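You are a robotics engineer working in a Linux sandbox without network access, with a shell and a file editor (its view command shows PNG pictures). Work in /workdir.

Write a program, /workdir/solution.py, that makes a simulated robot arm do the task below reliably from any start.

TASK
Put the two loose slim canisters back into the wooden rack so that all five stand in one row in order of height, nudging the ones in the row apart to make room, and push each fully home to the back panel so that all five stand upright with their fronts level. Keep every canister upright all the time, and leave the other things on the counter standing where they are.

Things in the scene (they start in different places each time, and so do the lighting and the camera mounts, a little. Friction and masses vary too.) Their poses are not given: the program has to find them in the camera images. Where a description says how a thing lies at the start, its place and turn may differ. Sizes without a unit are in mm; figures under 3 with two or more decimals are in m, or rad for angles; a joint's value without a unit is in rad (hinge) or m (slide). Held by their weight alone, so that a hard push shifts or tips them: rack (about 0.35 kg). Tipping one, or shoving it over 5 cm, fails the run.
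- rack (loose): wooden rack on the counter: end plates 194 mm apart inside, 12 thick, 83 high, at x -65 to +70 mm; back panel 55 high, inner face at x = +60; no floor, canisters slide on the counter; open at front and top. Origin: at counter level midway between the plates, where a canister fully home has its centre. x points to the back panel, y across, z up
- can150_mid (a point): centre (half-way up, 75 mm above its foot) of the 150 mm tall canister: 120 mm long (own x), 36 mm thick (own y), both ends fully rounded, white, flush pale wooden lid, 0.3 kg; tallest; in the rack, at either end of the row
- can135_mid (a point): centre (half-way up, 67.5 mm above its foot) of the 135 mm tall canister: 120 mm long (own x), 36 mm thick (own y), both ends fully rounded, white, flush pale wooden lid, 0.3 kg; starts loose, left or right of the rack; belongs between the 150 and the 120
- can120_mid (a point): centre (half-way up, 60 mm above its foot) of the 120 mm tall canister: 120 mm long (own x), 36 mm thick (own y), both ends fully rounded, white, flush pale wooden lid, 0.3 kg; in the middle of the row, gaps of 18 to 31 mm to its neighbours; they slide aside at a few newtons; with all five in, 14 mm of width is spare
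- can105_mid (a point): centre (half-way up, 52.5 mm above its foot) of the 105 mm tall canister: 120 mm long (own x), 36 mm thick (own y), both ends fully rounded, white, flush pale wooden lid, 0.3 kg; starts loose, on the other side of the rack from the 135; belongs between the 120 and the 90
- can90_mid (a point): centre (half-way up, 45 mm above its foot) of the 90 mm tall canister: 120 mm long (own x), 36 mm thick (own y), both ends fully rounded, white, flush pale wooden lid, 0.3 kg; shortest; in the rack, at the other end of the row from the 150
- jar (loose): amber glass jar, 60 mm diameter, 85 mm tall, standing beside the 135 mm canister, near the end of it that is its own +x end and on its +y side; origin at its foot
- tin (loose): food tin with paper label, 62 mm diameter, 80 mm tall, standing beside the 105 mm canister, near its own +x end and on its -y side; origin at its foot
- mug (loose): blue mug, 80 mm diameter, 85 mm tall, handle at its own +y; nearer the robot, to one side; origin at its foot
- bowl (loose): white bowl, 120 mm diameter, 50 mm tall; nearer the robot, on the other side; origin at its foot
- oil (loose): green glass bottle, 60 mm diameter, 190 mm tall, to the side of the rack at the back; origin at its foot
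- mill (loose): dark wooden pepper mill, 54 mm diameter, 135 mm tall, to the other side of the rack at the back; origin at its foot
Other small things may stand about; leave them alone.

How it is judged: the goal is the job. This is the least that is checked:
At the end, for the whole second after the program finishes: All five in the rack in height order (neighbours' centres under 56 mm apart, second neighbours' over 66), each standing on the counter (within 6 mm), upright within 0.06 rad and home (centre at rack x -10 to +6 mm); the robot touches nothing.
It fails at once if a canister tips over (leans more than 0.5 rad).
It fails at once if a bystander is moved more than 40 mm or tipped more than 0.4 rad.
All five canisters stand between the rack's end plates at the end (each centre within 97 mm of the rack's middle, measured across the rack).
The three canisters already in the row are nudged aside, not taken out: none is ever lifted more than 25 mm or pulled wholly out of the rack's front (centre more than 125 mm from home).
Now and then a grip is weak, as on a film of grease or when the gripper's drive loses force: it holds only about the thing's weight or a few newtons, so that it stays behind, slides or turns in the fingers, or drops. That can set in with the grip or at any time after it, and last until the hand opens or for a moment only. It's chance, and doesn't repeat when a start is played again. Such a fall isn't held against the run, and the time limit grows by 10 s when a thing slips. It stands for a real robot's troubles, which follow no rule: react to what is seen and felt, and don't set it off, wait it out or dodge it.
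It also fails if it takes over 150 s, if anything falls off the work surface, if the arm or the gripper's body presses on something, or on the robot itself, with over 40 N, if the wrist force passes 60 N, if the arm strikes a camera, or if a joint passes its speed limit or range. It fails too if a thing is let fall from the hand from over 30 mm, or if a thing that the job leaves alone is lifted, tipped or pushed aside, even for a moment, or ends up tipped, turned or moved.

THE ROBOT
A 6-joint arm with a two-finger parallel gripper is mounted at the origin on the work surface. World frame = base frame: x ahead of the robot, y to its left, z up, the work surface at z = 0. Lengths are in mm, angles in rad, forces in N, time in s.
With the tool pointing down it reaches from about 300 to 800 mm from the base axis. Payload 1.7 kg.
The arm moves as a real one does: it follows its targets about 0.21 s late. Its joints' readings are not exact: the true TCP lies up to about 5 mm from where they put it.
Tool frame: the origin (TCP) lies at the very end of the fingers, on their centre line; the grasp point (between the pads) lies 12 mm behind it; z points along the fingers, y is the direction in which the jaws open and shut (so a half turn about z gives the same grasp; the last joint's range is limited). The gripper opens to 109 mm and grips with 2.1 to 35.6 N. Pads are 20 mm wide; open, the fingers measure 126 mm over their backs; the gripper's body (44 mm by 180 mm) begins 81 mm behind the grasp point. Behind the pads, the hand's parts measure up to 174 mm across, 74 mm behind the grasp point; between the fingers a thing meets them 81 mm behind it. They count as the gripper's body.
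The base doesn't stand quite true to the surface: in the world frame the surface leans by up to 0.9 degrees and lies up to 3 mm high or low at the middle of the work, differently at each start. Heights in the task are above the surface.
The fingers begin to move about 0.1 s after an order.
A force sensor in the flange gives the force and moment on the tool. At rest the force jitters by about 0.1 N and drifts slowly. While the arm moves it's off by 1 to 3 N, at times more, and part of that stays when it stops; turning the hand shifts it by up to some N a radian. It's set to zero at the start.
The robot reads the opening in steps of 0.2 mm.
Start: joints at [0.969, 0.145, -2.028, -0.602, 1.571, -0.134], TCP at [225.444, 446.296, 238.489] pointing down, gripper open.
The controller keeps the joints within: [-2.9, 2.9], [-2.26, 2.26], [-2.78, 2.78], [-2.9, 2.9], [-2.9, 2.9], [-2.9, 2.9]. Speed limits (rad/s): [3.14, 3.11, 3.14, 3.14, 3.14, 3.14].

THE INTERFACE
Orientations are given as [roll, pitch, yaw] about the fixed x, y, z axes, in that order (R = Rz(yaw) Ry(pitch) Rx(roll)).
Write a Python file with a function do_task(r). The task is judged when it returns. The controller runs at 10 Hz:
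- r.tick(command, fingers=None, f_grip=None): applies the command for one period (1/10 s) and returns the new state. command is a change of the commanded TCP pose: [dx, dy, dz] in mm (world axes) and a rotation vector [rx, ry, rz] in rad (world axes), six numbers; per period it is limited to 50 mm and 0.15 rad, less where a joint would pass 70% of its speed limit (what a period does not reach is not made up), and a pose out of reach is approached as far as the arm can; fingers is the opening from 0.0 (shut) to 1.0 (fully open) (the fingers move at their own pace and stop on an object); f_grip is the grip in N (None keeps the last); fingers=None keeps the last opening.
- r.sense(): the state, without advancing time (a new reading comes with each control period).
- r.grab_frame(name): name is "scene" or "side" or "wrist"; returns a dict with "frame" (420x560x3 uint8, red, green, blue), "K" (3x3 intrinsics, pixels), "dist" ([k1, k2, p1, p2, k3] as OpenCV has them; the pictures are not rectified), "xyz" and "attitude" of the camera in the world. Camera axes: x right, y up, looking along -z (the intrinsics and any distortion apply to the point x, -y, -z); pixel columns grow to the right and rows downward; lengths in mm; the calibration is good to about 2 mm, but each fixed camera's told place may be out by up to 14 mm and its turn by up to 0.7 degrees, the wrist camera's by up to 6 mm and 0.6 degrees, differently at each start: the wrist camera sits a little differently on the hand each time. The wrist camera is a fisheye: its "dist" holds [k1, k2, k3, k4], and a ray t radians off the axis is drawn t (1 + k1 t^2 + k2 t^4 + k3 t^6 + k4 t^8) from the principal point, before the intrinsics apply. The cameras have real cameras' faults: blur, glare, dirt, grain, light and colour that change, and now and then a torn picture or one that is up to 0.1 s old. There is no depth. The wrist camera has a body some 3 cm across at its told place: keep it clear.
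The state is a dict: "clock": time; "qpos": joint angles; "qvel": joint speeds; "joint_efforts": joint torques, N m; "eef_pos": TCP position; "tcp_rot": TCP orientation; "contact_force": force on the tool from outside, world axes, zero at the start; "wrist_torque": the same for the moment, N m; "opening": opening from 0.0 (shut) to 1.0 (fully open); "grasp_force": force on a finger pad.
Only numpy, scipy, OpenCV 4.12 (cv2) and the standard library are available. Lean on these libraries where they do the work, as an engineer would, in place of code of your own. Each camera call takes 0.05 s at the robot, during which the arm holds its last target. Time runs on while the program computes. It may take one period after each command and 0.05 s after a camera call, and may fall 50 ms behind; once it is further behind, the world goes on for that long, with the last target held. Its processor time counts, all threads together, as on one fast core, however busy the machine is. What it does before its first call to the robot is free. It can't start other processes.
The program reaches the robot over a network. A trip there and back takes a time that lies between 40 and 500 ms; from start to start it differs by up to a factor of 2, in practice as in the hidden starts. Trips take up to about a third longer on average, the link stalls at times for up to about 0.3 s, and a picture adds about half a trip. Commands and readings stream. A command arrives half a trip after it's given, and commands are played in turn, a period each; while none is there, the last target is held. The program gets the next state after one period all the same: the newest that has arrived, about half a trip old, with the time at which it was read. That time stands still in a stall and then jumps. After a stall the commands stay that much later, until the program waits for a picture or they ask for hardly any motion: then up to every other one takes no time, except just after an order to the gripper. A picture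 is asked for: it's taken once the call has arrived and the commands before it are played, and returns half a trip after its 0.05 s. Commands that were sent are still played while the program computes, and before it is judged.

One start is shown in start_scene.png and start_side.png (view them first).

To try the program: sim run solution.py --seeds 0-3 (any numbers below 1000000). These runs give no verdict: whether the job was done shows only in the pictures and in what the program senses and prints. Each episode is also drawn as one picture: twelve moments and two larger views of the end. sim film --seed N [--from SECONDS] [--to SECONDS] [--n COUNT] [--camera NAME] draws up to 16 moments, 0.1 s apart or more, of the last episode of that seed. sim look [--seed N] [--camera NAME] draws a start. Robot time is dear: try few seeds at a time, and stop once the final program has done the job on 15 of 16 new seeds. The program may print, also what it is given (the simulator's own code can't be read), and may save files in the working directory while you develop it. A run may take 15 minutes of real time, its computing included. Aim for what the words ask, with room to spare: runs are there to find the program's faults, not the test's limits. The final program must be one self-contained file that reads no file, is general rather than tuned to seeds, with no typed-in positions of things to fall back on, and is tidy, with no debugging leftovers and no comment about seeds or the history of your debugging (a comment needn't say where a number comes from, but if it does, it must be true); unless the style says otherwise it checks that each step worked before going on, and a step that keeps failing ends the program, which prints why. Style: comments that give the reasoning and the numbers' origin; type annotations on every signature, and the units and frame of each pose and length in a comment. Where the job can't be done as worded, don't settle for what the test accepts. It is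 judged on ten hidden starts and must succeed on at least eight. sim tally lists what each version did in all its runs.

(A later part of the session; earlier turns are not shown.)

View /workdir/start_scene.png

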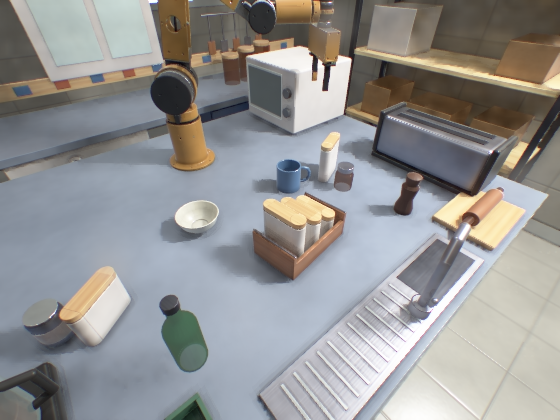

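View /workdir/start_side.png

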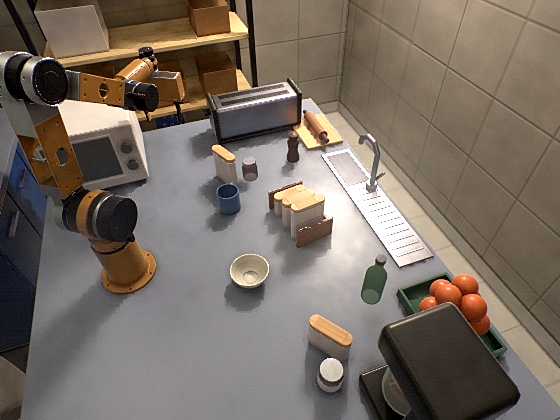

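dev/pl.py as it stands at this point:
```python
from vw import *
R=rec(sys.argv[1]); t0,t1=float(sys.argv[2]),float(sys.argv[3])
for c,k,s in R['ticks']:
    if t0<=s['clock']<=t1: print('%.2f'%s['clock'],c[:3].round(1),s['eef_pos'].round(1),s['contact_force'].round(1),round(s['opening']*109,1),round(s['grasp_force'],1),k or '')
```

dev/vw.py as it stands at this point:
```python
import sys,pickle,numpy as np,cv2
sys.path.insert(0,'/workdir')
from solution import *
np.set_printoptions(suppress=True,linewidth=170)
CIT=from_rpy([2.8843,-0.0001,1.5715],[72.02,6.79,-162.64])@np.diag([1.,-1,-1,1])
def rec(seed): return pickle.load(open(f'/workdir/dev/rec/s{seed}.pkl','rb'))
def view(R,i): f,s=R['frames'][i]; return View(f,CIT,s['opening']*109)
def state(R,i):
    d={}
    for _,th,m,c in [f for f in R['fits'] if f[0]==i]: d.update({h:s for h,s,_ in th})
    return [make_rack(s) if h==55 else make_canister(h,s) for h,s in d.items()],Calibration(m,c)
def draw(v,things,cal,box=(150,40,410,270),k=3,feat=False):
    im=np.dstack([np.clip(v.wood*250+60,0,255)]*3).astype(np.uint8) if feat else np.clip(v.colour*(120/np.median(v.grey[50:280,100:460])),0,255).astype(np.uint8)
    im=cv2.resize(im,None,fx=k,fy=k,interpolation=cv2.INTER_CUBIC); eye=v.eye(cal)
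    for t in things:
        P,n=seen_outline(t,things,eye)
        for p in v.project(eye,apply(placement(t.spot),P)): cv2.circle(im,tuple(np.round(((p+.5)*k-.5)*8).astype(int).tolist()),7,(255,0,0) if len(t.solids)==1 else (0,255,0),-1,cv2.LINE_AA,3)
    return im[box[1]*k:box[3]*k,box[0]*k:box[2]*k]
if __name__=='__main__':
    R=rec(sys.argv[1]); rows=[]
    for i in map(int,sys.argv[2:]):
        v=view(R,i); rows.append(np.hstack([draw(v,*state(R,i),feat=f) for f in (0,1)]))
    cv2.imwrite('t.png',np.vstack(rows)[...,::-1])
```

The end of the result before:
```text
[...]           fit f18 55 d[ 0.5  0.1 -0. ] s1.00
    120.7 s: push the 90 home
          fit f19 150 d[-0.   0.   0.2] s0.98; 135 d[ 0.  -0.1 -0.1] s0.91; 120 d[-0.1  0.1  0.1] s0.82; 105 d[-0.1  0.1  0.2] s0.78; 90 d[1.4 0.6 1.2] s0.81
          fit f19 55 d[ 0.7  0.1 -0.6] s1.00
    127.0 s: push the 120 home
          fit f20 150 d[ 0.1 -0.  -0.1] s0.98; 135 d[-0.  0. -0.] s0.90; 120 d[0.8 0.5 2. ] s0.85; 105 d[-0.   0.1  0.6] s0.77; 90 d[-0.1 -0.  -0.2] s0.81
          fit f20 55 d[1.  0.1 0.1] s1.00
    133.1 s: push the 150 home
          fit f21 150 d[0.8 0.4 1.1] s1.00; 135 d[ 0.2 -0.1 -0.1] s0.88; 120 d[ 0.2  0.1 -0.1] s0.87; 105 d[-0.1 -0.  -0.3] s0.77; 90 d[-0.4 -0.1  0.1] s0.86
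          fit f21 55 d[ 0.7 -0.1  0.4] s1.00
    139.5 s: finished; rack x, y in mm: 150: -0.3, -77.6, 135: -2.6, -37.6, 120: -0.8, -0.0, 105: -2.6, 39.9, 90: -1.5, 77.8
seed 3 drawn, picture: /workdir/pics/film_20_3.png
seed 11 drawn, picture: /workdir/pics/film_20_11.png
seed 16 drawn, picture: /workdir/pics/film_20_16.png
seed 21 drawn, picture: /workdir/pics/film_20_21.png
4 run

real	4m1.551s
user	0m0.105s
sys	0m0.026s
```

```bash
cd /workdir/dev; python3 pl.py 16 17 20.5; echo; python3 pl.py 16 42 45.6; echo;  python3 pl.py 3 58 71 | awk 'NR%2==0'; python3 vw.py 11 6 13; cp t.png t1.png; python3 vw.py 3 11; cd ..; sim film --seed 3 --from 59 --to 72 --n 12 --camera scene
```

View /workdir/dev/t1.png

View /workdir/dev/t.png

```text
17.00 [0. 0. 0.] [580.5 -20.9 151.3] [-2.8  1.7 -0. ] 51.9 0.0 
17.02 [0. 0. 0.] [580.5 -20.9 148.6] [-2.2  2.   0.3] 51.9 0.0 
17.10 [0. 0. 0.] [580.3 -20.9 141.4] [-2.2  1.   0.4] 51.9 0.0 
17.30 [0. 0. 0.] [580.1 -20.9 132.9] [-2.9  1.5  0.4] 42.3 0.0 
17.40 [0. 0. 0.] [580.4 -20.9 132.7] [-3.9  2.2  2.1] 35.9 25.0 
17.50 [-0.  0.  1.] [580.5 -20.9 132.7] [-4.2  1.8  3.4] 35.9 25.0 
17.57 [-0.  0.  1.] [580.5 -21.  132.6] [-4.7  1.7  4.6] 35.9 25.0 
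17.68 [ 0.   1.1 -0. ] [580.7 -21.  132.6] [-5.3  2.1  6.4] 35.9 25.0 
17.75 [ 0.1  2.9 -0. ] [580.7 -21.  132.6] [-5.3  1.9  6.4] 35.9 25.0 
17.85 [ 0.2  4.3 -0. ] [580.7 -21.  132.6] [-5.4  2.   6.5] 35.9 25.0 
17.89 [ 0.2  4.7 -0. ] [580.7 -21.  132.7] [-5.6  1.9  6.3] 35.9 25.0 
17.99 [ 0.2  4.3 -0. ] [580.7 -21.  132.6] [-5.5  2.   6.4] 35.9 25.0 
18.18 [ 0.1  2.9 -0. ] [580.7 -21.  132.6] [-5.5  1.9  6.6] 35.9 25.0 
18.29 [ 0.   1.1 -0. ] [580.7 -21.  132.7] [-5.2  1.8  6.4] 35.9 25.0 
18.39 [0. 0. 0.] [580.8 -20.9 132.7] [-3.7  0.4  5.5] 35.9 25.0 {'fingers': None, 'f_grip': 5.0}
18.42 [ 0. -0. -1.] [580.8 -20.8 132.7] [-3.2  0.1  5.5] 35.9 25.0 
18.52 [ 0. -0. -1.] [580.8 -19.5 132.7] [-2.9 -0.4  5.1] 35.9 25.0 
18.62 [0. 0. 0.] [580.9 -16.3 132.7] [-1.6 -1.3  6.4] 35.9 25.0 
18.72 [0. 0. 0.] [580.9 -12.3 132.6] [-3.  -1.8  6.9] 35.9 25.0 
18.87 [0. 0. 0.] [581.   -6.  132.6] [-2.4 -1.8  6.5] 35.9 25.0 {'fingers': 0.47706422018348627, 'f_grip': 25.0}
18.98 [0. 0. 0.] [580.8  -2.4 132.4] [-2.2 -0.7  4.8] 36.2 5.0 
19.07 [0. 0. 0.] [580.6  -0.7 132.2] [-2.  -0.4  4.9] 36.4 5.0 
19.11 [0. 0. 0.] [580.6  -0.4 132.2] [-2.  -0.6  5.2] 36.4 5.0 
19.18 [0. 0. 0.] [580.6  -0.  132.2] [-1.7 -0.7  4.9] 36.4 5.1 
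19.27 [0. 0. 0.] [580.6   0.2 132.2] [-1.8 -0.7  4.8] 36.6 5.1 
19.46 [0. 0. 0.] [580.6   0.3 132.2] [-2.3 -0.2  4.4] 36.2 24.9 
19.53 [0. 0. 0.] [580.5   0.7 131.9] [-2.5  1.1 -0.6] 38.0 0.0 
19.70 [0. 0. 0.] [580.3   1.1 131.1] [-2.4  1.2  0. ] 51.3 0.0 
19.80 [0. 0. 0.] [580.3   1.1 130.8] [-2.1  1.3  0. ] 51.9 0.0 {'fingers': 0.47706422018348627, 'f_grip': None}
19.89 [-0.  0.  4.] [580.2   1.1 130.7] [-2.5  0.9  0.2] 51.9 0.0 
20.00 [-0.   0.1 11.1] [580.2   1.1 130.7] [-2.2  1.4  0.1] 51.9 0.0 
20.10 [-0.   0.1 16. ] [580.2   1.1 130.7] [-2.3  1.3  0.4] 51.9 0.0 
20.18 [-0.1  0.1 17.8] [580.3   1.  130.7] [-2.4  1.5  0.2] 51.9 0.0 
20.27 [-0.   0.1 16. ] [580.6   0.9 131. ] [-2.3  1.1  0.3] 51.9 0.0 
20.40 [-0.   0.1 11.1] [580.7   0.8 131.1] [-2.5  1.3  0.4] 51.9 0.0 
20.50 [-0.  0.  4.] [580.7   0.8 131.1] [-2.4  1.3  0.5] 51.9 0.0 

42.00 [0. 0. 0.] [579.1 -78.8 129.4] [-2.2  1.   0.4] 51.9 0.0 
42.13 [0. 0. 0.] [578.9 -78.7 116. ] [-2.5  1.5  0.6] 51.9 0.0 
42.22 [0. 0. 0.] [578.9 -78.7 109.9] [-3.3  1.8 -0. ] 51.9 0.0 
42.32 [0. 0. 0.] [578.8 -78.7 105.1] [-2.8  1.3  0.2] 51.9 0.0 
42.43 [0. 0. 0.] [579.  -78.8 103. ] [-2.7  1.4  0. ] 41.0 0.0 
42.53 [0. 0. 0.] [579.2 -78.8 102.7] [-5.1  2.1  3.7] 35.9 25.0 
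42.63 [-0.  0.  1.] [579.3 -78.8 102.8] [-5.6  1.7  4.4] 35.9 25.0 
42.73 [-0.  0.  1.] [579.4 -78.9 102.8] [-6.   2.2  6.2] 35.9 25.0 
42.83 [-0.1 -0.6  0. ] [579.5 -78.9 102.8] [-5.9  2.   5.9] 35.9 25.0 
42.92 [-0.2 -1.8  0. ] [579.5 -78.9 102.7] [-5.9  1.7  6.4] 35.9 25.0 
43.02 [-0.3 -2.9  0. ] [579.5 -78.9 102.7] [-5.9  1.9  6.1] 35.9 25.0 
43.08 [-0.4 -3.8  0. ] [579.5 -78.9 102.7] [-5.9  2.   6.2] 35.9 25.0 
43.17 [-0.4 -4.6  0. ] [579.5 -78.9 102.7] [-6.   1.7  6.1] 35.9 25.0 
43.33 [-0.5 -5.   0. ] [579.5 -78.9 102.8] [-6.   2.1  6.3] 35.9 25.0 
43.42 [-0.5 -5.1  0. ] [579.5 -78.9 102.7] [-6.   1.8  6.1] 35.9 25.0 
43.53 [-0.5 -5.   0. ] [579.5 -78.9 102.7] [-5.8  1.8  6.1] 35.9 25.0 
43.62 [-0.4 -4.6  0. ] [579.5 -78.9 102.8] [-5.3  1.6  5.7] 35.9 25.0 
43.72 [-0.4 -3.8  0. ] [579.4 -79.7 102.7] [-2.4  3.3  4.3] 35.9 25.0 
43.78 [-0.3 -2.9  0. ] [579.2 -81.7 102.8] [-2.5  4.   4. ] 35.9 25.0 
43.86 [-0.2 -1.8  0. ] [578.7 -84.7 102.8] [-1.1  4.9  8. ] 35.9 25.0 
43.96 [-0.1 -0.6  0. ] [578.1 -88.8 102.8] [-2.5  5.7  8.9] 35.9 25.0 
44.06 [ 0.   0.6 -0. ] [577.5 -92.8 102.8] [-1.8  5.9  8.1] 35.9 25.0 
44.20 [ 0.1  1.8 -0. ] [576.6 -99.5 102.9] [-2.3  3.9  5. ] 35.9 25.0 
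44.32 [ 0.2  2.9 -0. ] [ 575.7 -105.3  102.9] [-2.1  3.1  4. ] 35.9 25.0 
44.42 [ 0.2  3.8 -0. ] [ 575.  -110.1  103. ] [-3.1  2.6  0.2] 35.9 25.0 
44.52 [ 0.3  4.5 -0. ] [ 574.4 -114.5  103. ] [-2.7  2.1 -2.4] 35.9 25.0 
44.62 [ 0.3  5.  -0. ] [ 574.  -117.9  103.3] [-3.3  1.8 -3.3] 35.9 25.0 
44.62 [ 0.3  5.1 -0. ] [ 574.  -118.1  103.3] [-3.6  2.  -3.3] 35.9 25.0 
44.62 [ 0.3  5.  -0. ] [ 574.  -118.1  103.3] [-3.6  2.  -3.3] 35.9 25.0 
44.93 [ 0.3  4.5 -0. ] [ 574.5 -120.8  104.2] [-3.1  2.9 -4. ] 35.9 25.0 
45.01 [ 0.2  3.8 -0. ] [ 574.6 -120.8  104.2] [-3.1  2.3 -3.8] 35.9 25.0 
45.11 [ 0.2  2.9 -0. ] [ 574.9 -119.   104.2] [-3.2  0.9 -4.8] 35.9 25.0 
45.23 [ -2.3 -37.3   0.5] [ 575.7 -115.3  104.2] [-2.4  1.5 -3.7] 35.9 25.0 
45.33 [0. 0. 0.] [ 576.3 -112.4  104.2] [-2.8  0.5 -3.7] 35.9 25.0 {'fingers': None, 'f_grip': 5.0}
45.43 [ 0.  -0.  -1.2] [ 576.  -108.2  103.3] [-2.9  0.5 -3.5] 35.9 25.0 
45.52 [ 0.  -0.  -1.2] [ 576.2 -103.8  102.9] [-4.1  0.3 -0.1] 35.9 25.0 

58.18 [0. 0. 0.] [479.5 273.9  74.7] [-0.9  0.2  0.2] 51.9 0.0 
58.38 [0. 0. 0.] [479.3 273.8  74.2] [-0.8  0.1  0.2] 51.9 0.0 
58.55 [0. 0. 0.] [479.3 273.8  74.1] [-0.7 -0.   0.3] 35.9 24.9 
58.77 [-0. -0.  4.] [479.3 273.8  74.1] [-0.7  0.   0.2] 35.9 19.1 
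58.97 [0. 0. 0.] [479.3 273.9  74.1] [-0.9 -0.   0.4] 35.9 18.6 
59.09 [0. 0. 0.] [479.3 273.8  74.1] [-0.8  0.1  0.2] 35.9 18.6 
59.30 [ 0.4 -0.   0. ] [478.8 273.6  74.4] [-0.4 -0.1 -2.5] 35.9 18.6 
59.57 [ 1.7 -0.3  0. ] [478.3 273.4  80.4] [-0.9  0.1 -2.3] 35.9 18.6 
59.77 [ 2. -2.  0.] [478.1 273.4  80.8] [-0.   0.3 -2.2] 35.9 18.6 
59.96 [ 0.6 -5.3 -0. ] [478.5 273.5  81.2] [-1.   0.8 -2.4] 35.9 18.6 
60.17 [-1.  -8.3 -0. ] [481.5 274.7  83.2] [-1.   0.6 -2.1] 35.9 18.6 
60.32 [ -2.2 -10.6  -0. ] [484.6 273.4  84.5] [-0.5  0.2 -3.3] 35.9 18.6 
60.55 [ -3.1 -12.5  -0. ] [489.7 264.9  84.1] [-1.9  2.   2.4] 35.9 18.6 
60.77 [ -3.9 -13.8  -0.1] [486.8 247.8  79. ] [0.6 2.  0.6] 35.9 18.6 
60.98 [ -4.6 -14.7  -0.1] [483.4 228.6  78.9] [ 0.3  2.2 -0.1] 35.9 25.0 
61.18 [ -5.3 -15.1  -0.1] [477.7 204.2  78.8] [-1.1  0.8  0.3] 35.9 25.0 
61.35 [ -6.  -14.7  -0.1] [471.7 182.2  78.6] [-1.1  0.8  0.5] 35.9 25.0 
61.58 [ -6.9 -12.8  -0.1] [462.1 150.   78.5] [-0.1 -0.   1.1] 35.9 25.0 
61.78 [-8.6 -6.5 -0.1] [451.5 118.8  78.4] [-0.2  0.2 -1.1] 35.9 25.0 
61.98 [-9.1  1.4 -0. ] [440.5  90.4  78.3] [ 0.4 -0.3 -2.8] 35.9 25.0 
62.14 [ -2.2 -17.5  -0.1] [429.6  67.6  78.2] [ 0.1  0.1 -1.6] 35.9 25.0 
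62.38 [  2.1 -20.   -0. ] [410.6  45.3  78.1] [-0.7 -0.4 -2.5] 35.9 25.0 
62.58 [  1.3 -10.5  14.2] [392.9  40.9  78. ] [-0.  -0.9 -1.8] 35.9 25.0 
62.72 [ 1.  -7.5 15. ] [384.5  32.2  77.9] [ 1.   1.  -3.7] 35.9 25.0 
62.97 [  2.1 -14.4  -0. ] [382.4  -9.9  77.9] [-0.  -0.5 -1. ] 35.9 25.0 
63.18 [  1.8 -12.   -0. ] [383.8 -42.3  89. ] [-0.7 -0.9 -4.6] 35.9 25.0 
63.38 [ 1.4 -9.4 -0. ] [388.3 -61.5 117.7] [ 0.1 -0.6 -2.5] 35.9 25.0 
63.58 [ 1.  -6.6 -0. ] [391.8 -83.3 130.6] [-0.1 -0.4 -3.5] 35.9 25.0 
63.77 [ 0.6 -3.7 -0. ] [ 396.7 -108.6  134.6] [ 0.6 -0.7 -3.2] 35.9 25.0 
63.98 [ 0.1 -0.7 -0. ] [ 399.7 -128.8  134.2] [-0.8 -0.7 -3.7] 35.9 25.0 
64.13 [1.5 0.1 0. ] [ 401.7 -140.8  134.3] [ 2.  -1.7 -2.5] 35.9 25.0 
64.36 [3.3 0.1 0. ] [ 403.6 -153.1  134.4] [ 1.1 -1.6 -3.6] 35.9 25.0 
64.53 [4.9 0.2 0. ] [ 404.3 -157.6  134.4] [ 0.1 -1.1 -3.5] 35.9 25.0 
64.72 [6.1 0.2 0. ] [ 405.5 -159.1  134.5] [-0.1 -0.4 -3.6] 35.9 25.0 
64.98 [6.8 0.3 0. ] [ 411.1 -160.4  134.6] [-0.1 -0.6 -3.8] 35.9 25.0 
65.15 [7.  0.3 0. ] [ 418.2 -159.4  134.5] [-1.  -1.1 -3.4] 35.9 25.0 
65.38 [6.5 0.3 0. ] [ 431.2 -158.4  134.6] [-0.4 -1.7 -3.7] 35.9 25.0 
65.54 [5.6 0.2 0. ] [ 441.3 -157.9  134.6] [-0.1 -1.8 -4.3] 35.9 25.0 
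65.78 [4.2 0.2 0. ] [ 457.9 -157.2  134.6] [ 0.1 -1.2 -4.2] 35.9 25.0 
65.94 [ 1.1  0.1 -2.2] [ 468.5 -156.8  134.7] [ 0.1 -1.3 -3.9] 35.9 25.0 
66.17 [ 0.2  0.  -0.4] [ 482.2 -156.2  134.7] [-0.3  0.2 -3.8] 35.9 25.0 
66.38 [ 0.   0.  -0.5] [ 492.6 -155.8  134.5] [ 0.4 -0.2 -3.1] 35.9 25.0 
66.56 [ 0.   0.  -2.6] [ 495.5 -155.2  130.6] [ 0.5 -1.  -3.3] 35.9 25.0 
66.77 [ 0.   0.  -4.2] [ 497.3 -155.1  128.1] [ 0.4 -1.3 -3.5] 36.1 5.0 
66.98 [ 0.   0.  -5.2] [ 498.3 -155.5  127.8] [ 0.  -1.2 -3.1] 36.1 5.0 
67.18 [ 0.   0.  -5.4] [ 500.4 -156.3  126. ] [ 1.  -0.7  2.1] 35.9 5.0 
67.37 [ 0.   0.  -4.8] [ 501.9 -156.9  121.4] [ 1.4 -1.1  5.4] 36.1 5.0 
67.46 [ 0.   0.  -3.5] [ 500.6 -156.3  115.9] [ 2.3 -1.5  4.6] 36.1 5.0 
67.78 [ 0.   0.  -1.6] [ 499.  -155.7   97.5] [ 2.2 -1.4  3.6] 36.1 5.0 
67.96 [0. 0. 0.] [ 497.2 -154.8   87. ] [-0.8 -0.6 -3.1] 36.1 5.0 
68.17 [0. 0. 0.] [ 498.  -155.3   80.3] [-1.3 -0.   3.4] 36.1 5.0 {'fingers': 0.47706422018348627, 'f_grip': 25.0}
68.36 [0. 0. 0.] [ 499.7 -155.7   76.9] [-0.1 -0.   5.1] 36.1 5.0 
68.58 [0. 0. 0.] [ 499.7 -155.7   74.6] [ 0.2 -1.6  1. ] 36.6 0.0 
68.73 [0. 0. 0.] [ 498.5 -155.1   72.6] [ 0.4 -0.9 -0.3] 50.5 0.0 
68.96 [-3.3 -0.1 -0. ] [ 498.5 -155.1   72.5] [ 0.6 -1.1  0. ] 51.9 0.0 
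69.12 [-12.2  -0.5  -0. ] [ 498.5 -155.1   72.5] [ 0.7 -1.2 -0. ] 51.9 0.0 
69.30 [-9.  -0.4 -0. ] [ 498.4 -155.1   72.5] [ 0.6 -1.  -0.2] 51.9 0.0 
69.53 [0. 0. 0.] [ 494.7 -153.8   70.6] [ 1.1 -0.9 -0.6] 51.9 0.0 
69.76 [0. 0. 0.] [ 474.5 -155.2   71. ] [ 1.1 -0.9  0.5] 51.9 0.0 {'fingers': 0.0, 'f_grip': 5.0}
69.89 [0. 0. 0.] [ 460.9 -156.    71.2] [ 0.4 -1.2 -0.8] 51.9 0.0 
70.18 [0. 0. 0.] [ 450.6 -157.2   72.3] [ 0.8 -1.  -0.8] 51.5 0.0 
70.38 [0. 0. 0.] [ 450.  -157.3   72.5] [ 1.9 -1.4 -1.3] 36.1 5.0 
70.52 [0. 0. 0.] [ 449.8 -157.3   72.5] [ 1.6 -1.4 -1.3] 36.1 5.0 
70.76 [0. 0. 0.] [ 449.6 -157.3   72.5] [ 1.2 -1.2 -1.8] 36.1 5.0 
70.98 [0. 0. 0.] [ 449.6 -157.3   72.5] [ 1.3 -1.  -2.3] 36.1 5.0 
picture: /workdir/pics/part_0_3.png
```

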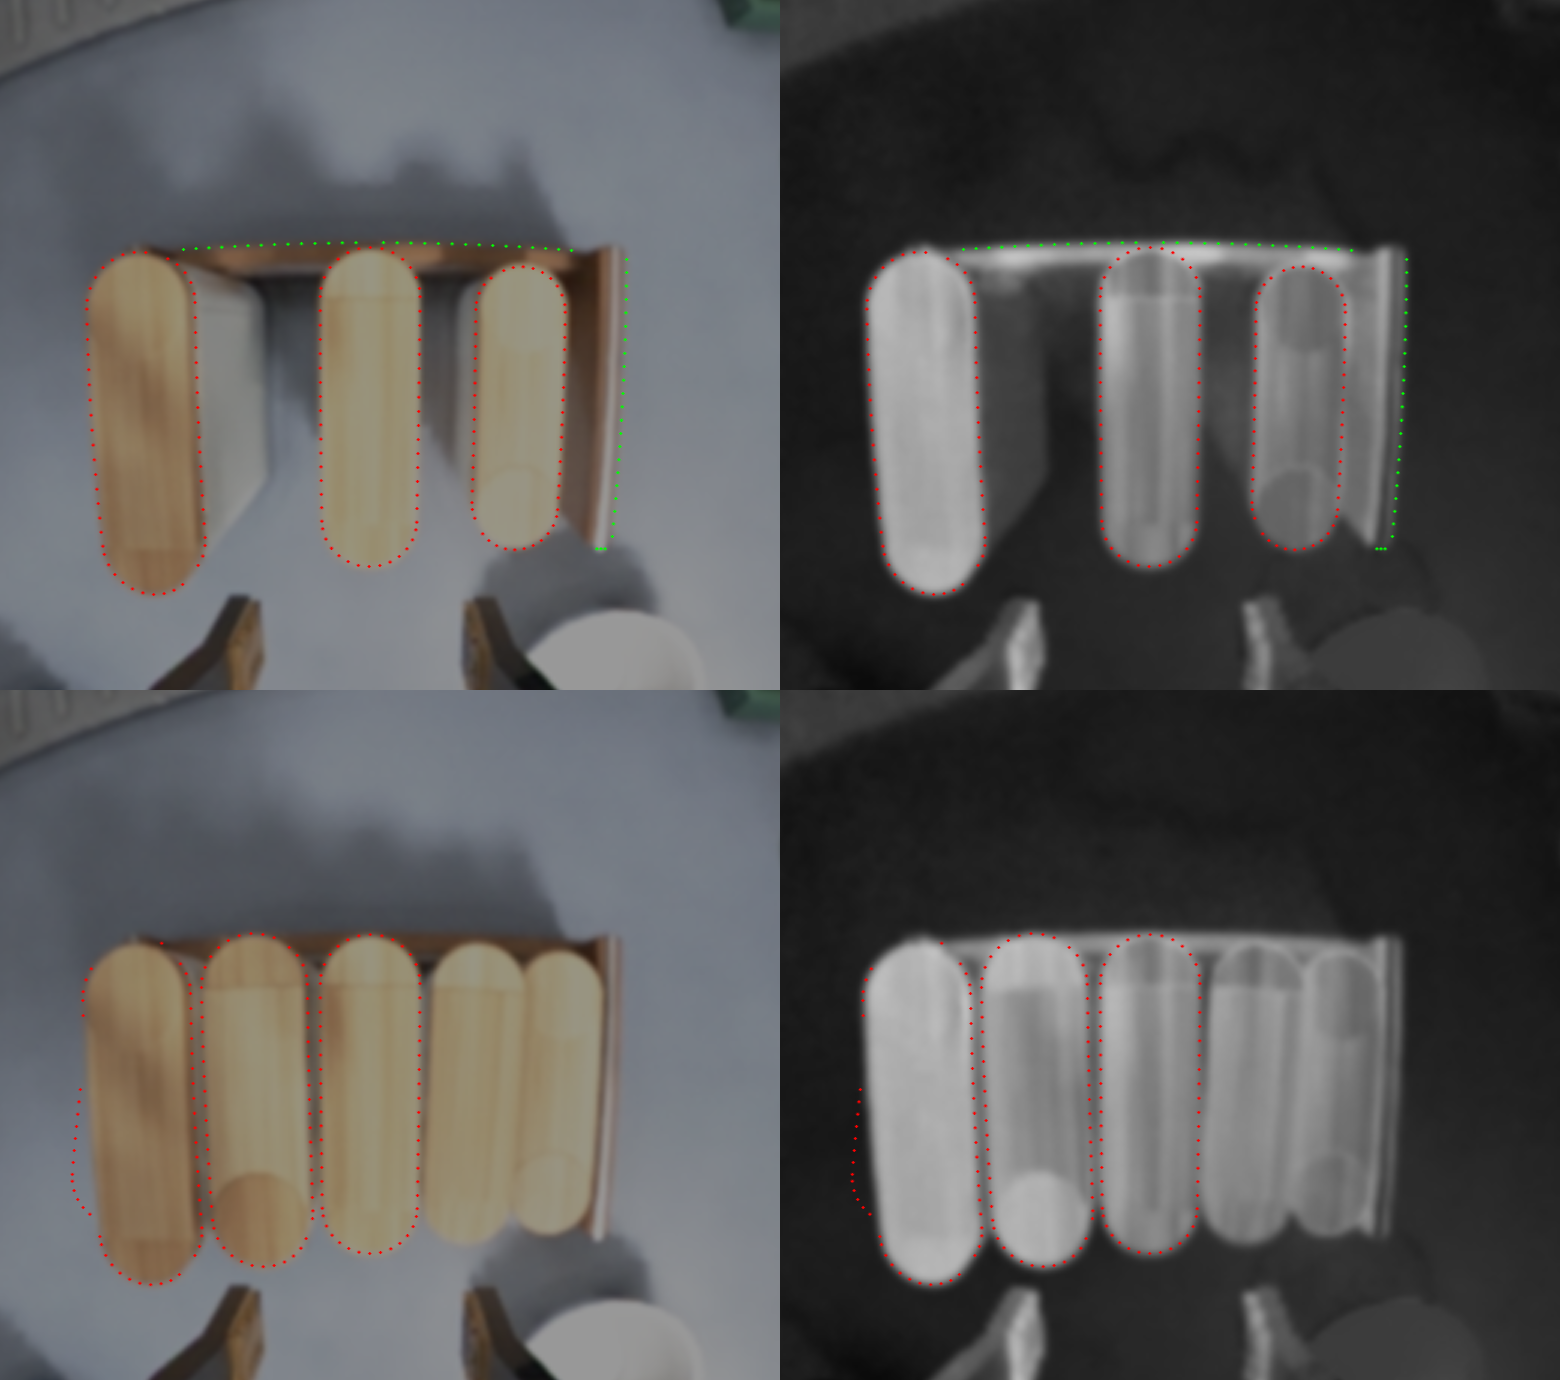

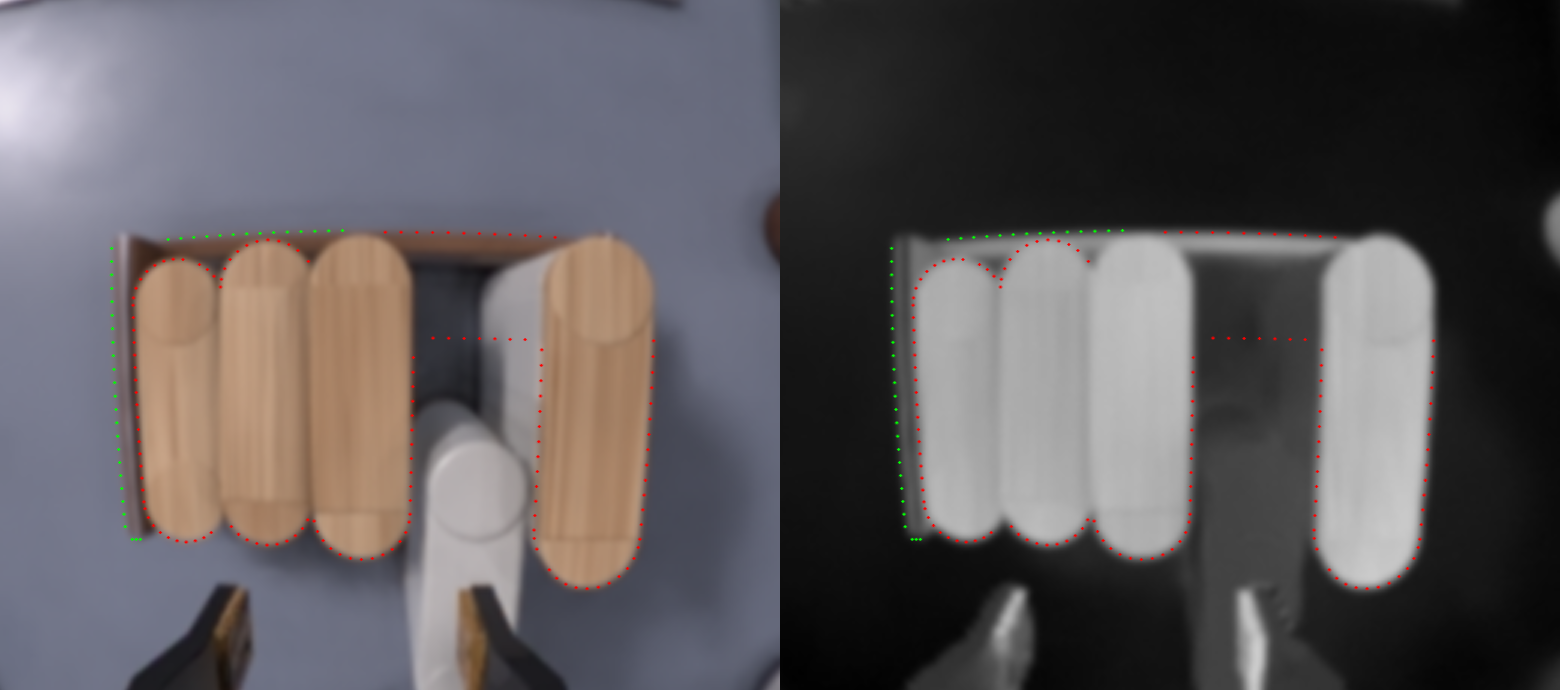

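View /workdir/pics/part_0_3.png

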